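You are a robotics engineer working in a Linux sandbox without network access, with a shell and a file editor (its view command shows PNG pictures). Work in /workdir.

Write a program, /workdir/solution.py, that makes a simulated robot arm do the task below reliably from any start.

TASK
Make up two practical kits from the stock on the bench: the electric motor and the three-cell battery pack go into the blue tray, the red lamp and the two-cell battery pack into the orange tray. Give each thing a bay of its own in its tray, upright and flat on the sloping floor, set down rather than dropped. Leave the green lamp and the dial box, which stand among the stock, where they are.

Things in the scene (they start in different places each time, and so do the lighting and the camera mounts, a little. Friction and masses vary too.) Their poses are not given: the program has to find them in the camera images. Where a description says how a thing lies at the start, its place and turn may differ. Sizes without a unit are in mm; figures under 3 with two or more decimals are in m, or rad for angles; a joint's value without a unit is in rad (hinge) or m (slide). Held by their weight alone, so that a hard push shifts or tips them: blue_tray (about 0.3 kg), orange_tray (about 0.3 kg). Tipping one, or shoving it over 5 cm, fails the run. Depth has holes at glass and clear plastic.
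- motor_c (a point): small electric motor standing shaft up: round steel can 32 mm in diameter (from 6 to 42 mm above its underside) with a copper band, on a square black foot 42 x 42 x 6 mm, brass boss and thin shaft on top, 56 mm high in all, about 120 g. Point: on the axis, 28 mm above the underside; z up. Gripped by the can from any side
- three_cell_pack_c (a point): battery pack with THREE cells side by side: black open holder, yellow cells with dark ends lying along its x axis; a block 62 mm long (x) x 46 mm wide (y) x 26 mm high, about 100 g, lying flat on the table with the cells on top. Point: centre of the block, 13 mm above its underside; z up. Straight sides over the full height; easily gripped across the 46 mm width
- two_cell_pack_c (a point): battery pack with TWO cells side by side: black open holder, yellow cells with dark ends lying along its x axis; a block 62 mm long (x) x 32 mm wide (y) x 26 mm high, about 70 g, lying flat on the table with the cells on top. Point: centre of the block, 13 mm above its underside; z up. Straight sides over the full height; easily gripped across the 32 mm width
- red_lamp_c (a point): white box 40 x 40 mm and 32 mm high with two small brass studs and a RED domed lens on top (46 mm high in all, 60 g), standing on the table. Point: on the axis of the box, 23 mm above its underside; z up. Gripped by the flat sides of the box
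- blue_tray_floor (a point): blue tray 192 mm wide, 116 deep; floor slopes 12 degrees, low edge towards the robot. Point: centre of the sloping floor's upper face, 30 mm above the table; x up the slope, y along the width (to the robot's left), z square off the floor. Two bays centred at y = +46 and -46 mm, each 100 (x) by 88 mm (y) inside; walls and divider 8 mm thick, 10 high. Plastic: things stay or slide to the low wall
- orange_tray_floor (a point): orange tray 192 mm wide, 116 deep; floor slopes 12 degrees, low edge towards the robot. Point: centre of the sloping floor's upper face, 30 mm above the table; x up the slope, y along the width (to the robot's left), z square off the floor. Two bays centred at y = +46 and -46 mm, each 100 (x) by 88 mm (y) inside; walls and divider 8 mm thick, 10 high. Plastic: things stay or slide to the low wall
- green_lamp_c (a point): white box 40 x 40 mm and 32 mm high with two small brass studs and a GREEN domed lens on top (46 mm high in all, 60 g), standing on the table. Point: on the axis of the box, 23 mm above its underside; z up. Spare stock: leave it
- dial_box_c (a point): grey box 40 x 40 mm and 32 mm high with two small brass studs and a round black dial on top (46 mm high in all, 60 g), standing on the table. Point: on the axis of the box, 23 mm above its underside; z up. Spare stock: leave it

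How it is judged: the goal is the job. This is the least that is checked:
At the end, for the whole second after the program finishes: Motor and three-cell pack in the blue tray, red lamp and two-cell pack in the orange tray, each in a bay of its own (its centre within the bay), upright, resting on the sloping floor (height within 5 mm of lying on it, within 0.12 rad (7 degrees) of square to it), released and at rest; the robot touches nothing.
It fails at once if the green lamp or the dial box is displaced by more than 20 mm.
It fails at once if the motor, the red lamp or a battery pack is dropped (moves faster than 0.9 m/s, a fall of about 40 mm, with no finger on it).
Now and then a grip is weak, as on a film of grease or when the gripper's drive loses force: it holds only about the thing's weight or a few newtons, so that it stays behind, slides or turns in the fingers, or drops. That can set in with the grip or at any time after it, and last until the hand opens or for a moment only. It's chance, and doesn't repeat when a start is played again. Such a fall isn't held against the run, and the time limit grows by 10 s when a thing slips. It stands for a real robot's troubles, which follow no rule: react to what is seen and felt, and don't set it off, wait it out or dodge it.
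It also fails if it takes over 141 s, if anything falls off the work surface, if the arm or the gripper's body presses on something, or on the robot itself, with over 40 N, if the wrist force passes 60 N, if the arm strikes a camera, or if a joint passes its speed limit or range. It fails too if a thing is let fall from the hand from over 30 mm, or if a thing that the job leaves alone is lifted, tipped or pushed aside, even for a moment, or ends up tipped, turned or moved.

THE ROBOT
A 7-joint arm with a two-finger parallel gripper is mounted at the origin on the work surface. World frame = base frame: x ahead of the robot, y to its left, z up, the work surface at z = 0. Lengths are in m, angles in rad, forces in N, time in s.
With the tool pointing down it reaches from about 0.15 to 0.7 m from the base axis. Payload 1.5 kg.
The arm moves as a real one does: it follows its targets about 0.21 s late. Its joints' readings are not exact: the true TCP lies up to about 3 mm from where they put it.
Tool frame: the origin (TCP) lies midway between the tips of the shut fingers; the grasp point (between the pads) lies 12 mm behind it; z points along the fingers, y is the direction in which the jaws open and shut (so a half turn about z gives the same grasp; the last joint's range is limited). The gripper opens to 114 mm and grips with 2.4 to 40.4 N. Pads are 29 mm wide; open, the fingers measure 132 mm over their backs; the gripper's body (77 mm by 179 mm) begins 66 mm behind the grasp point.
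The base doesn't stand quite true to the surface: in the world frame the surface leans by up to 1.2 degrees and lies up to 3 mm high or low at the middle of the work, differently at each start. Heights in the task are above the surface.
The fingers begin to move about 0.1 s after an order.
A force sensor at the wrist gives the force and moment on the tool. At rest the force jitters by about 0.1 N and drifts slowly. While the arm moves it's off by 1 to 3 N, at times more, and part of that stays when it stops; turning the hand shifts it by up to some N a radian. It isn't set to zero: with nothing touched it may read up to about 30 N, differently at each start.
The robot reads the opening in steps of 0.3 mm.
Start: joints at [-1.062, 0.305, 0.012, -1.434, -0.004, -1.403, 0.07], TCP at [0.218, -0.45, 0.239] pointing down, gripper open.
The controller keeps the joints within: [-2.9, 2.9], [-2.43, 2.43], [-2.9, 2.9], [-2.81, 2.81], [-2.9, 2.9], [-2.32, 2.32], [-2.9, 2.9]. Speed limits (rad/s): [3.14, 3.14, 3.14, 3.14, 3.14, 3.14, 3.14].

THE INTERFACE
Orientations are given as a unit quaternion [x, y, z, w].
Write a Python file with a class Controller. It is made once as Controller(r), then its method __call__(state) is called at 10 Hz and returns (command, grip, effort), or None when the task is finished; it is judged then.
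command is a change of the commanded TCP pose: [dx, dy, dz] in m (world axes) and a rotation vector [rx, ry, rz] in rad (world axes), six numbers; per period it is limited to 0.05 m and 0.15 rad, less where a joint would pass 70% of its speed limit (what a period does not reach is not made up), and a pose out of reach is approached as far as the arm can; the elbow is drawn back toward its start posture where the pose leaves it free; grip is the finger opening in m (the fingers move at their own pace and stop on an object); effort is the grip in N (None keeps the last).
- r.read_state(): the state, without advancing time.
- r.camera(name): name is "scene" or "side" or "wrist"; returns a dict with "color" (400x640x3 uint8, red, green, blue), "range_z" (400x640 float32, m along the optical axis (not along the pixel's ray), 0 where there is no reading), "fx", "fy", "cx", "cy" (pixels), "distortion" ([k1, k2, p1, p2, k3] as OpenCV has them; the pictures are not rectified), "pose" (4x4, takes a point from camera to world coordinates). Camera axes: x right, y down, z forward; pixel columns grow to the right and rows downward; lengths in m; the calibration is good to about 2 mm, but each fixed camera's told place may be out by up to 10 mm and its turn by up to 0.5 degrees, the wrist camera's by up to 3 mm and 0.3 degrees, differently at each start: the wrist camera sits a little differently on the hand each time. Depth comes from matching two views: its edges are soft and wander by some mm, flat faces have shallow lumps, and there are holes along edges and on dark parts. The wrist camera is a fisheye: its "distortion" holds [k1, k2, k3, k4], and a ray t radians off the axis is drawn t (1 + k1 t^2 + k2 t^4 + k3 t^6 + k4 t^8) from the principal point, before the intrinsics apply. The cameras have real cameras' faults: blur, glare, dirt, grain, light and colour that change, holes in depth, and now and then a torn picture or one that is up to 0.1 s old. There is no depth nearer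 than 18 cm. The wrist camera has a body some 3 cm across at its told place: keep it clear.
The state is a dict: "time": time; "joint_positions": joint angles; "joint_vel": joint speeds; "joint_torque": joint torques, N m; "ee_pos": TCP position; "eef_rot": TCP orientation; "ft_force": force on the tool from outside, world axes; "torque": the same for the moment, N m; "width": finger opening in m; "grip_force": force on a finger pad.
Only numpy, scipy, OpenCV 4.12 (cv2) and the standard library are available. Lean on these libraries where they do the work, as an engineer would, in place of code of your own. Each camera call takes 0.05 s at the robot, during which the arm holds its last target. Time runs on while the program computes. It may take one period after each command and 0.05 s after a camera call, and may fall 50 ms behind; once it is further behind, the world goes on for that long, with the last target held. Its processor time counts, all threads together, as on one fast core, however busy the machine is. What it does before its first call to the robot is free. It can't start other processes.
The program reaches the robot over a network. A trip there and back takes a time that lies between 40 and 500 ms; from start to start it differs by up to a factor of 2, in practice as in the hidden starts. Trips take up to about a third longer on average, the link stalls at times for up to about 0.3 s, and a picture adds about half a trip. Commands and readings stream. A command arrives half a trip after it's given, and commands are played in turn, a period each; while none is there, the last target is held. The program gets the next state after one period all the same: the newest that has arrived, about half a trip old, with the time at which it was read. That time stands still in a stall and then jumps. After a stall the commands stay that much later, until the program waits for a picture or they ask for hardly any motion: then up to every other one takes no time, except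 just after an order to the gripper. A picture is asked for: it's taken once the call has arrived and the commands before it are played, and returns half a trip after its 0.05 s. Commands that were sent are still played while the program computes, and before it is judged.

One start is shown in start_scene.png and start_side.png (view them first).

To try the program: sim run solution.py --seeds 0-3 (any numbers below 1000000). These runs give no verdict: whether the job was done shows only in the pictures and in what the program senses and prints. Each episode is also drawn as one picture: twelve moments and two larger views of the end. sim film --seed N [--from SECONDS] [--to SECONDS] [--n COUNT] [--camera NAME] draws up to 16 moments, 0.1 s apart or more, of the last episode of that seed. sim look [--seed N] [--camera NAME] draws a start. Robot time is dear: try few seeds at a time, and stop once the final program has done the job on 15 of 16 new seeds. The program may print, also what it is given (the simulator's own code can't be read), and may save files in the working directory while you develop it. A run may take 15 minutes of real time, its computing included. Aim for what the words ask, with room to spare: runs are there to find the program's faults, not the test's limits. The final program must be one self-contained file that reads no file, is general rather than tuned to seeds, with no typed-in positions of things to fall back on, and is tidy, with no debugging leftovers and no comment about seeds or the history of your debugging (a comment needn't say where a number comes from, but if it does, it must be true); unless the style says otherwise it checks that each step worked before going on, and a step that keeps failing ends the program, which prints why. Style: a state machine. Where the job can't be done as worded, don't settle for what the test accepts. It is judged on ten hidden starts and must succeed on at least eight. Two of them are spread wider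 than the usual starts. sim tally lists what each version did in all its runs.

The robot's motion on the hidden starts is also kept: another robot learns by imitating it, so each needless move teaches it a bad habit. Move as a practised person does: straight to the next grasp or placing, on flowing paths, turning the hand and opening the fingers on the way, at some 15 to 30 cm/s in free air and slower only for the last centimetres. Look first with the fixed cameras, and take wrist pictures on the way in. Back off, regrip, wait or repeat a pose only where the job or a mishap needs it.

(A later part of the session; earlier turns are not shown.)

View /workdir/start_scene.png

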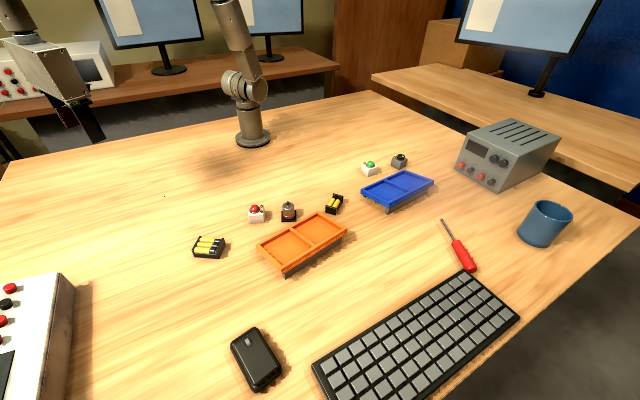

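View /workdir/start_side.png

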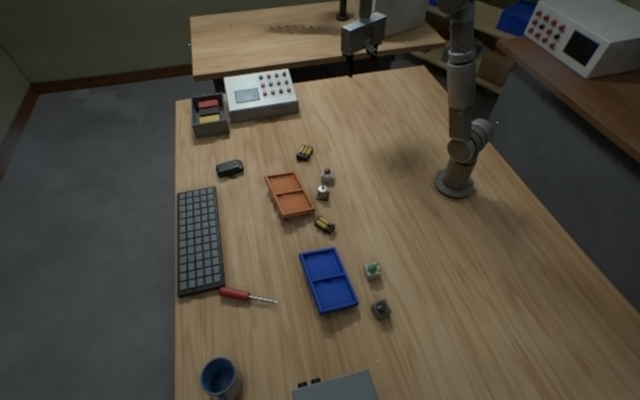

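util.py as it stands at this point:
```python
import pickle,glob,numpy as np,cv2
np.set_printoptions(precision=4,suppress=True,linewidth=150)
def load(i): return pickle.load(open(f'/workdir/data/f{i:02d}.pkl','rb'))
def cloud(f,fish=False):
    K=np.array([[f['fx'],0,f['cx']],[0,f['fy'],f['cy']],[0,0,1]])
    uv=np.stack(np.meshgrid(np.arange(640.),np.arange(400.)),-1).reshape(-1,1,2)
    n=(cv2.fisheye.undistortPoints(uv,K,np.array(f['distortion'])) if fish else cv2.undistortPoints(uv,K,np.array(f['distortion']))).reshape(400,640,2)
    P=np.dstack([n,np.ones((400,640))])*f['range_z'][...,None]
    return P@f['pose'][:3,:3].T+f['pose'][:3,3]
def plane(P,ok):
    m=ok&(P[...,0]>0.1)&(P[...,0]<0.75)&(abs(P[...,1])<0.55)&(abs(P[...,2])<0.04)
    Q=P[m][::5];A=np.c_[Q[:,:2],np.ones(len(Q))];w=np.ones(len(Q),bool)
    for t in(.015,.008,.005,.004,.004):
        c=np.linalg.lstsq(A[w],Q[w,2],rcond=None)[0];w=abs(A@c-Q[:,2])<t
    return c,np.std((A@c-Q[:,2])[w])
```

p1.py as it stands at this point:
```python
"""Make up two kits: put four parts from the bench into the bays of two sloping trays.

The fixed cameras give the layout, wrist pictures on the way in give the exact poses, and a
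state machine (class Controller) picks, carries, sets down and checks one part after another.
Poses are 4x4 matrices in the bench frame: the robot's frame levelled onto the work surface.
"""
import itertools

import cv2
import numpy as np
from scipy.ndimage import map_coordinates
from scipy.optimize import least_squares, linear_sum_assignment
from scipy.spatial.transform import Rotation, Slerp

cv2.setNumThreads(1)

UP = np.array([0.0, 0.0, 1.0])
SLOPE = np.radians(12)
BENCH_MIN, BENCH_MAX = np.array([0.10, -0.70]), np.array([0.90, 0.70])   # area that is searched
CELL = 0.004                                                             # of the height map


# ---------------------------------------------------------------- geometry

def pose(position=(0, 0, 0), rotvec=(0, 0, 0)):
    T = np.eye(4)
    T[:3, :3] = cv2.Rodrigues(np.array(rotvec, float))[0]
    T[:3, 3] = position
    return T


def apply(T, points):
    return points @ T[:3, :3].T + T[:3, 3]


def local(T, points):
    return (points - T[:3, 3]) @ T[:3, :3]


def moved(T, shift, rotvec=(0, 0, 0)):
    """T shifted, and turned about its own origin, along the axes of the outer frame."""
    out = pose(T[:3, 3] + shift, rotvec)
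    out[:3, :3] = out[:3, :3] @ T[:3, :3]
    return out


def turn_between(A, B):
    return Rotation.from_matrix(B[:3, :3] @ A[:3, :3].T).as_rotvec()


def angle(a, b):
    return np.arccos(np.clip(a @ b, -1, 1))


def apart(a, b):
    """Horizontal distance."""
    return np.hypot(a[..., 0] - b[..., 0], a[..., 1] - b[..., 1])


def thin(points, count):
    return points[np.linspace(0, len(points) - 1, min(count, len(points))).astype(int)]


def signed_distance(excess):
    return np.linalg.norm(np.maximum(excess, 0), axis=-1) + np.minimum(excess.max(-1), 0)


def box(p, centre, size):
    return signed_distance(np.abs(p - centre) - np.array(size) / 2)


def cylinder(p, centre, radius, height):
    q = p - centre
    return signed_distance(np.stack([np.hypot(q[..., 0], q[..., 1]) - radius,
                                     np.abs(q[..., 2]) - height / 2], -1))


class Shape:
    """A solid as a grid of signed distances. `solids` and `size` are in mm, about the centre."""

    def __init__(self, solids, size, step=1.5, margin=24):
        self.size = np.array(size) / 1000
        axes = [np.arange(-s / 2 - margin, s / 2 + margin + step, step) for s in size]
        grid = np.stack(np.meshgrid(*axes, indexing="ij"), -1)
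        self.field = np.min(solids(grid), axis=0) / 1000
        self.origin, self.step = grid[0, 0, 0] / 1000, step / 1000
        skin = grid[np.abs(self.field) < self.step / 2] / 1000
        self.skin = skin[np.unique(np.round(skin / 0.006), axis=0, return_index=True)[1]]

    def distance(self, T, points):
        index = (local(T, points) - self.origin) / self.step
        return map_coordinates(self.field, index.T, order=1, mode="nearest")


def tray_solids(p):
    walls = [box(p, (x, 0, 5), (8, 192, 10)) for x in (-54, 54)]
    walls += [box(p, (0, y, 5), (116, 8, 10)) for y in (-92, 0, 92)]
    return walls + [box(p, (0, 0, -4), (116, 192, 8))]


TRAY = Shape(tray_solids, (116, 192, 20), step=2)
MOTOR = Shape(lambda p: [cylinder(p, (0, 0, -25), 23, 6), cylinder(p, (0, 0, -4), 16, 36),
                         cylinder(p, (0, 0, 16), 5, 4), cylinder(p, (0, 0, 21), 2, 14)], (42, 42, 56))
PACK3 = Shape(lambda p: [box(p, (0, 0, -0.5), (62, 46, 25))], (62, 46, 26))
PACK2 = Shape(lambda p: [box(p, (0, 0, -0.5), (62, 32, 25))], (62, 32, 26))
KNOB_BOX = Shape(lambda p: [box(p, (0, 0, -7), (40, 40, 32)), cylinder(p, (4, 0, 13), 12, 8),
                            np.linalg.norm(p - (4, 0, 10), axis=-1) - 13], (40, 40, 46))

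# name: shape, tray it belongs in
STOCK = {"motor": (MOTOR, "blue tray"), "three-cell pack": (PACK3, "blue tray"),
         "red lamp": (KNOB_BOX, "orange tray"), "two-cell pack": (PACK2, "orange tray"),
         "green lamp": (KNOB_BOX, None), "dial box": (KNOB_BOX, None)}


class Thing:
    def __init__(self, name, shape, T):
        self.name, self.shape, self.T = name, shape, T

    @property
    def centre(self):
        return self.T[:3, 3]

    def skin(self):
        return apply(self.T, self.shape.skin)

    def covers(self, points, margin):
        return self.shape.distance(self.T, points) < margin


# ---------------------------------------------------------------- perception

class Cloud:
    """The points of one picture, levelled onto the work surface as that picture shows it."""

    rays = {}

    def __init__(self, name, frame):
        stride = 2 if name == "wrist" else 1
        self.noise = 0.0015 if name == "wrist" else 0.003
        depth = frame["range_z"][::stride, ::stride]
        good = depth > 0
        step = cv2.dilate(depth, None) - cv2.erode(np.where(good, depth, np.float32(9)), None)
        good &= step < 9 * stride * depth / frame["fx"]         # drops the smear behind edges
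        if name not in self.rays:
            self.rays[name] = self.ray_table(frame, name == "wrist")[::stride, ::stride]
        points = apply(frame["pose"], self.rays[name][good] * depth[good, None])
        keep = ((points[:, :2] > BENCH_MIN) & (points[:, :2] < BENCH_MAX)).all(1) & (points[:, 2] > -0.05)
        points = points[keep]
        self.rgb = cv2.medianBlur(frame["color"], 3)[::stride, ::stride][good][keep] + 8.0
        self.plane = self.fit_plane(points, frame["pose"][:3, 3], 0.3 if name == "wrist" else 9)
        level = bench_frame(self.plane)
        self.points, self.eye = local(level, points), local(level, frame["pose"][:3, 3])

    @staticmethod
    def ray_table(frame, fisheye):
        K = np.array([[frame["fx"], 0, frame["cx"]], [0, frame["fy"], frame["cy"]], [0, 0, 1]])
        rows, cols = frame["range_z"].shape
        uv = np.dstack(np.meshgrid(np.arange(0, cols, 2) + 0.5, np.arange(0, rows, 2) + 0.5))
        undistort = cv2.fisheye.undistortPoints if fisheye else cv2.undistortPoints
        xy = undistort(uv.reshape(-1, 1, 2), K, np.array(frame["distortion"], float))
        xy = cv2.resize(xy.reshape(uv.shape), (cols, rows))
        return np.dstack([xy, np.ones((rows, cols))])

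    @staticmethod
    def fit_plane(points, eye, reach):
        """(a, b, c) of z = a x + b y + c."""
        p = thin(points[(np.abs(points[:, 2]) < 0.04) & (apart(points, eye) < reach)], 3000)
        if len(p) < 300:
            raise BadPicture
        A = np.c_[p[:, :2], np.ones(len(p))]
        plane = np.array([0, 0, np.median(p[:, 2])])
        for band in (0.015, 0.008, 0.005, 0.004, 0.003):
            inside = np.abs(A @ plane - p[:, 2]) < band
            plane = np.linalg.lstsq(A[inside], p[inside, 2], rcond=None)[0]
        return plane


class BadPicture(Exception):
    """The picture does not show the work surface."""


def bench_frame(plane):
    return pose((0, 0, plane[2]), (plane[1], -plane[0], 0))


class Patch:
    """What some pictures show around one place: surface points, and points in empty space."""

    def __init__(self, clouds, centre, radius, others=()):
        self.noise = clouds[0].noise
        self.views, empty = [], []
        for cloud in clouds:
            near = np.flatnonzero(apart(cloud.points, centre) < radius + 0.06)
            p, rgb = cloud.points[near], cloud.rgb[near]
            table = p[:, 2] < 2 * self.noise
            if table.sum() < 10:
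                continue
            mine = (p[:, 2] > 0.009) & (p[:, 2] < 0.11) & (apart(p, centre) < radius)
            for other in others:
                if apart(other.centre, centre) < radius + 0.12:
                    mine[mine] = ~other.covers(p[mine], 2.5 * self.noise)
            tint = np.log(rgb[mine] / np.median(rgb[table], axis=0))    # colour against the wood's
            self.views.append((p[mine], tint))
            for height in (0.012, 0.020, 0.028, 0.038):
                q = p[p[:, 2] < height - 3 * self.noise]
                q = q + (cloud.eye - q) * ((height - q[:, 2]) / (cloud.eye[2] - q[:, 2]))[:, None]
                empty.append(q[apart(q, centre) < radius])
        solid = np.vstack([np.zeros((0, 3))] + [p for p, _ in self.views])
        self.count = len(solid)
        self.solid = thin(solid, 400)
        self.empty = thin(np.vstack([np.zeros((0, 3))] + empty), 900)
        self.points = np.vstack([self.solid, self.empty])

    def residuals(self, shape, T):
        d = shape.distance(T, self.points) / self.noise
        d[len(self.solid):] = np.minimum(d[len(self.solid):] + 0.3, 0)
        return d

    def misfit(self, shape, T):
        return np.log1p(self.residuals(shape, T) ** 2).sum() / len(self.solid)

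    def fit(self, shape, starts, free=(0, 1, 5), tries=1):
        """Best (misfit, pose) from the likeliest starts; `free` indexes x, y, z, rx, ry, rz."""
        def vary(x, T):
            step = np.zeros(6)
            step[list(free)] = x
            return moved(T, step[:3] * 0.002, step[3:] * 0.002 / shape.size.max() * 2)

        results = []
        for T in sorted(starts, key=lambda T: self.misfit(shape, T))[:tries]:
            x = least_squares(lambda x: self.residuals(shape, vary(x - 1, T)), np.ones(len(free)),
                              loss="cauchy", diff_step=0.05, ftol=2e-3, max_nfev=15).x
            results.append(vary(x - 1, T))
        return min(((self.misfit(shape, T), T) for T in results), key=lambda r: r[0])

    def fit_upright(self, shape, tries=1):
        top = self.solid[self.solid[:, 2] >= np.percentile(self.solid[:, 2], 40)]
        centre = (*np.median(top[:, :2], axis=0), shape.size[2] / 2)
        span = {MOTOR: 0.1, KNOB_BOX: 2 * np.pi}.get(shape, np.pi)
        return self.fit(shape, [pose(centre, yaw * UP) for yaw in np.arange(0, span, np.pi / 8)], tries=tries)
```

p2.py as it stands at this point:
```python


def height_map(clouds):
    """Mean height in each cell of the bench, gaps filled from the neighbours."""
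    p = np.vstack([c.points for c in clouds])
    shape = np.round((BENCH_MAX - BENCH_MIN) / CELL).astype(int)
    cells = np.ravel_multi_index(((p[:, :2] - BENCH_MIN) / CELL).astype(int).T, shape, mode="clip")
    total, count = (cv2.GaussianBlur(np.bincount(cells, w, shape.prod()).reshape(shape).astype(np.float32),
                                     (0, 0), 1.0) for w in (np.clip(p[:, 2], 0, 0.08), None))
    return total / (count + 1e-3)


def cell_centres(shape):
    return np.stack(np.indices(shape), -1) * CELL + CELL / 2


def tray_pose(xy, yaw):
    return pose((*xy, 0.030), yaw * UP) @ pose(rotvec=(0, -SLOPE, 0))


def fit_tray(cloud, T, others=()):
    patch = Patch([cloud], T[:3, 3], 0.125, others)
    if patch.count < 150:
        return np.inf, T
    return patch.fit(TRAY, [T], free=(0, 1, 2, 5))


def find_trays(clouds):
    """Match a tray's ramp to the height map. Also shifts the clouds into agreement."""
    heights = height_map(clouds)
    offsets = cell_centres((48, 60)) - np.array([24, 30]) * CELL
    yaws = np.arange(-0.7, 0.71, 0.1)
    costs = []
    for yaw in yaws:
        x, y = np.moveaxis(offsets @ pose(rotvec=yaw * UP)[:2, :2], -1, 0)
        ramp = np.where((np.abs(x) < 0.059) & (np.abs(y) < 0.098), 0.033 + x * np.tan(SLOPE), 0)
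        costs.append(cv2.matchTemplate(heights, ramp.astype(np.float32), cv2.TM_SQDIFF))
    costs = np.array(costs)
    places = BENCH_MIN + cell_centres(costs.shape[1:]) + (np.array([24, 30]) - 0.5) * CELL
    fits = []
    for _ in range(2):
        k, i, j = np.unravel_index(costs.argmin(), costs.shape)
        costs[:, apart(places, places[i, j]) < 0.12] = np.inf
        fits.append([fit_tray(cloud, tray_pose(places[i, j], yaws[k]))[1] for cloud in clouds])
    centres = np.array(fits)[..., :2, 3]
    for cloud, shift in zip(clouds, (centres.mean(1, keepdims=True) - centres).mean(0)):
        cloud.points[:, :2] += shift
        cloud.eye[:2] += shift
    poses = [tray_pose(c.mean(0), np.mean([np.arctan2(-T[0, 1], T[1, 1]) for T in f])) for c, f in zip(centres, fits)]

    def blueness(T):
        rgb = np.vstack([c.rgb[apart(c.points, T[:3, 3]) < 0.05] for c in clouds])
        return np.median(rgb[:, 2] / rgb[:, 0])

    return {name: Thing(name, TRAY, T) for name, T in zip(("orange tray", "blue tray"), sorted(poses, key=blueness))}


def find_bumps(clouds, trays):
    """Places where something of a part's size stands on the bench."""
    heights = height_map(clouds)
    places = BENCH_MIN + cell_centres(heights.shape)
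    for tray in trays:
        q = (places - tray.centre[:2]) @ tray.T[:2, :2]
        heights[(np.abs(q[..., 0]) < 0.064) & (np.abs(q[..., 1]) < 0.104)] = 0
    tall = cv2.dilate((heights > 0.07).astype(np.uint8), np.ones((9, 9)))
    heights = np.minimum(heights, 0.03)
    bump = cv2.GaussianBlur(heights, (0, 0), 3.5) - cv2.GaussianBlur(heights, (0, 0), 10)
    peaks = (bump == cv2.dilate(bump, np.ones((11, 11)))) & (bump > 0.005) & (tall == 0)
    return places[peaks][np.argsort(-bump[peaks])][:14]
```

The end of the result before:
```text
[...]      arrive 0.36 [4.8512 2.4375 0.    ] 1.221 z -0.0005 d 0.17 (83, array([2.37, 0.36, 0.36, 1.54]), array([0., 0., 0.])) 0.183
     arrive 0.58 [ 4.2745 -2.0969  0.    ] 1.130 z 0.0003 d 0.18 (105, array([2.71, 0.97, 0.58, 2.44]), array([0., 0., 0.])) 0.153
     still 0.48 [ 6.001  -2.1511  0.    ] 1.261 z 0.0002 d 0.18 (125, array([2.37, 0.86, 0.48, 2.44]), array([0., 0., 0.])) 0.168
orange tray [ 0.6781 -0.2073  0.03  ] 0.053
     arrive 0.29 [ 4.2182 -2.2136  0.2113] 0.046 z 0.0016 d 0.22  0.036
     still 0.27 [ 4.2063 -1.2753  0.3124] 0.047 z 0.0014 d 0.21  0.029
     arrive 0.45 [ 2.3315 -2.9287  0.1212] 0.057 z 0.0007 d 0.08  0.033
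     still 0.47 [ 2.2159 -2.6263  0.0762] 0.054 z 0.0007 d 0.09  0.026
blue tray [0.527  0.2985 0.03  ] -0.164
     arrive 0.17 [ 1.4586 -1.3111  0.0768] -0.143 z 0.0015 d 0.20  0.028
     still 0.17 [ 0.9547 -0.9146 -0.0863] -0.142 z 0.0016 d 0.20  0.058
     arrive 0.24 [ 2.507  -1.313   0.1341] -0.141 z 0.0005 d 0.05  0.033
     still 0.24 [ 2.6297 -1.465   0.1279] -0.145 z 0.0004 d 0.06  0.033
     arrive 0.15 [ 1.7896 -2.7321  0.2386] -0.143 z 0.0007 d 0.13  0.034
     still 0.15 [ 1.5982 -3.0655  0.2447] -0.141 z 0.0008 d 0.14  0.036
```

```bash
cd /workdir; python3 - <<'E'
s=open('p1.py').read()
a=s.index('class Shape:');b=s.index('def tray_solids')
s=s[:a]+'''class Shape:
    """A solid as a grid of signed distances. `solids` and `size` are in mm, about the centre."""

    def __init__(self, solids, size, step=1.5, margin=24):
        self.size = np.array(size) / 1000
        axes = [np.arange(-s / 2 - margin, s / 2 + margin + step, step) for s in size]
        grid = np.stack(np.meshgrid(*axes, indexing="ij"), -1)
        field = np.min(solids(grid), axis=0)
        self.origin, self.step, self.cells = grid[0, 0, 0] / 1000, step / 1000, field.shape
        self.field = field.ravel() / 1000
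        self.normals = np.stack(np.gradient(field, step), -1).reshape(-1, 3)
        skin = grid[np.abs(field) < step / 2] / 1000
        self.skin = skin[np.unique(np.round(skin / 0.006), axis=0, return_index=True)[1]]

    def distance(self, T, points):
        """Signed distance of each point from the solid at pose T, and the direction it grows in."""
        exact = (local(T, points) - self.origin) / self.step
        index = np.clip(np.rint(exact), 0, np.array(self.cells) - 1)
        cell = np.ravel_multi_index(index.astype(int).T, self.cells)
        normals = self.normals[cell]
        return self.field[cell] + np.einsum("ij,ij->i", normals, exact - index) * self.step, normals @ T[:3, :3].T


'''+s[b:]
s=s.replace("self.shape.distance(self.T, points) < margin","self.shape.distance(self.T, points)[0] < margin").replace("from scipy.ndimage import map_coordinates\n","")
a=s.index('    def residuals(')
s=s[:a]+'''    def residuals(self, shape, T):
        """Surface points belong on the solid and empty points outside it; in units of the noise."""
        d, normals = shape.distance(T, self.points)
        d /= self.noise
        d[len(self.solid):] += 0.3
        counts = (d < 0) | (np.arange(len(d)) < len(self.solid))
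        return d * counts, normals * counts[:, None] / self.noise

    def misfit(self, shape, T):
        return np.log1p(self.residuals(shape, T)[0] ** 2).sum() / len(self.solid)

    def refine(self, shape, start, free):
        """(misfit, pose) of the best fit near `start`; `free` lists which of x y z rx ry rz vary."""
        scale = np.diag([0.005] * 3 + [0.01 / shape.size.max()] * 3)[:, free]

        def at(x):
            return moved(start, *np.split(scale @ x, 2))

        def jacobian(x):
            T = at(x)
            normals = self.residuals(shape, T)[1]
            return -np.c_[normals, np.cross(self.points - T[:3, 3], normals)] @ scale

        T = at(least_squares(lambda x: self.residuals(shape, at(x))[0], np.zeros(len(free)), jacobian,
                             loss="soft_l1", ftol=1e-3, xtol=1e-2, max_nfev=12).x)
        return self.misfit(shape, T), T

    def best(self, shape, starts, free, tries=1):
        starts = sorted(starts, key=lambda T: self.misfit(shape, T))[:tries]
        return min((self.refine(shape, T, free) for T in starts), key=lambda fit: fit[0])

    def fit_upright(self, shape, rounds=2):
        top = self.solid[self.solid[:, 2] >= np.percentile(self.solid[:, 2], 40)]
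        T = pose((*np.median(top[:, :2], axis=0), shape.size[2] / 2))
        yaws = np.arange(0, {MOTOR: 0.1, KNOB_BOX: 2 * np.pi}.get(shape, np.pi), np.pi / 8)
        for _ in range(rounds):
            misfit, T = self.best(shape, [moved(T, 0, yaw * UP) for yaw in yaws], [0, 1, 5])
        return misfit, T
'''
open('p1.py','w').write(s)
s=open('p2.py').read()
s=s.replace("patch.fit(TRAY, [T], free=(0, 1, 2, 5))","patch.refine(TRAY, T, [0, 1, 2, 5])")
open('p2.py','w').write(s)
E
cat > t3.py <<'E'
from util import *
exec(open('p1.py').read()+open('p2.py').read())
acc={}
for fn in sorted(glob.glob('sv/*')):
    log,fr=pickle.load(open(fn,'rb'));cl=[Cloud(n,f) for n,f,_,_ in fr[:2]];tr=find_trays(cl);B=[]
    for b in find_bumps(cl,tr.values()):
        p=Patch(cl,b,.045,tr.values())
        if p.count<20 or not .25<np.hypot(*b)<.75: continue
        S=(MOTOR,PACK3,PACK2,KNOB_BOX);r=[p.fit_upright(s) for s in S];j=np.argmin([x[0] for x in r])
        if j==2 and abs(b[1]+.17)<.02:j=1
        B.append(Thing(j,S[j],r[j][1]))
    W=[Cloud(n,f) for n,f,tag,_ in fr if n=='wrist']
    for t in B+list(tr.values()):
        for c in W:
            if apart(c.eye,t.centre)>.25: continue
            if t.shape is TRAY: s,T=fit_tray(c,t.T,B);k=4
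            else:
                p=Patch([c],t.centre,.055,[o for o in B+list(tr.values()) if o is not t]);k=t.name
                if p.count<220 and k: continue
                s,T=p.fit_upright(t.shape)
            if not np.isfinite(s):continue
            q=local(T,c.points[c.points[:,2]>.004]);acc.setdefault(k,[]).append(q[(abs(q)<t.shape.size/2+(.015,.015,.04)).all(1)])
ims=[]
for k in(1,2,3,4):
    q=np.vstack(acc[k]);col=[];sc=5000 if k<4 else 2000
    for a,b,m in((0,2,abs(q[:,1])<9),(1,2,abs(q[:,0])<.02),(0,1,q[:,2]>(.012 if k==3 else .005))):
        im=np.zeros((400,480,3),'uint8')
        for g in range(-10,11): 
            cv2.line(im,(int(240+g*sc*.01),0),(int(240+g*sc*.01),400),(70,70,0 if g else 200));cv2.line(im,(0,int(200+g*sc*.01)),(480,int(200+g*sc*.01)),(70,70,0 if g else 200))
        u=(240+q[m,a]*sc).astype(int).clip(0,479);v=(200-q[m,b]*sc).astype(int).clip(0,399);im[v,u]=255
        if k==3 and b==1:
            m=q[:,2]>.018;im[(200-q[m,b]*sc).astype(int).clip(0,399),(240+q[m,a]*sc).astype(int).clip(0,479)]=(0,255,0)
        col.append(im)
    ims.append(np.vstack(col))
cv2.imwrite('m.png',np.hstack(ims))
E
export OMP_NUM_THREADS=1 OPENBLAS_NUM_THREADS=1; python3 t3.py
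```

View /workdir/m.png

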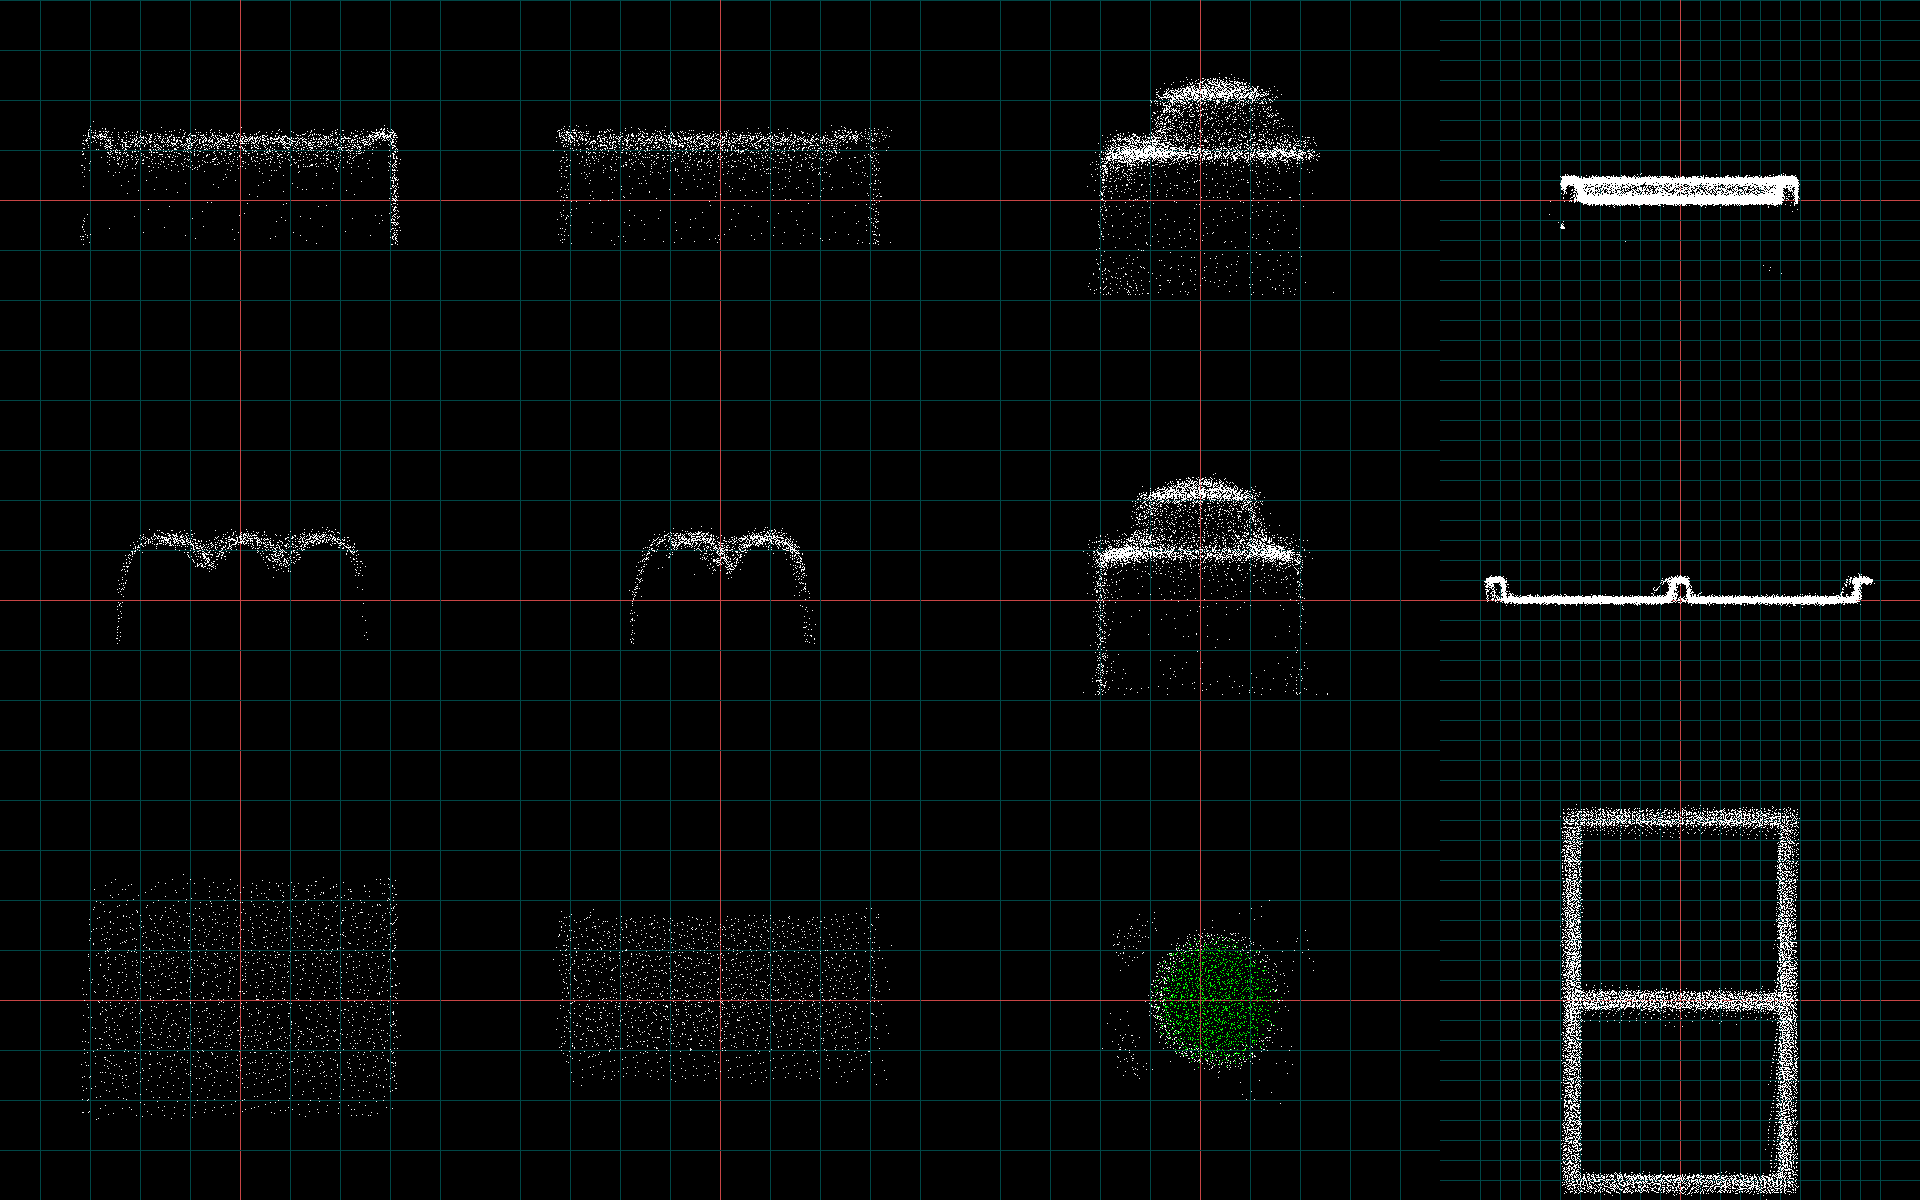

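```bash
cd /workdir; python3 - <<'E'
from util import *
from scipy.spatial.transform import Rotation as R
log=sum([pickle.load(open(f,'rb'))[0] for f in glob.glob('sv/*')],[])
Q=np.array([l[0]['joint_positions'] for l in log]);P=np.array([l[0]['ee_pos'] for l in log])
r=R.identity(len(Q));Rs=[]
for k,(a,s) in enumerate(zip('zyzyzyz',[1,1,1,-1,1,-1,1])): r=r*R.from_euler(a,s*Q[:,k]);Rs.append(r.as_matrix())
cols=[np.tile([0,0,1.],(len(Q),1))]+[Rs[k][:,:,j] for k,j in[(0,0),(0,1),(1,0),(1,1),(1,2),(2,0),(2,1),(3,0),(3,2),(4,0),(4,1),(5,0),(5,1),(5,2),(6,0),(6,1)]]
A=np.stack(cols,-1).reshape(-1,len(cols));x=np.linalg.lstsq(A,P.ravel(),rcond=None)[0];print(x,np.std(A@x-P.ravel()))
E
```

```text
[ 0.202  -0.      0.0288  0.      0.0288  0.4384  0.     -0.0562  0.      0.3718 -0.     -0.0173  0.     -0.0173  0.3193 -0.      0.    ] 3.523578614806323e-16
```

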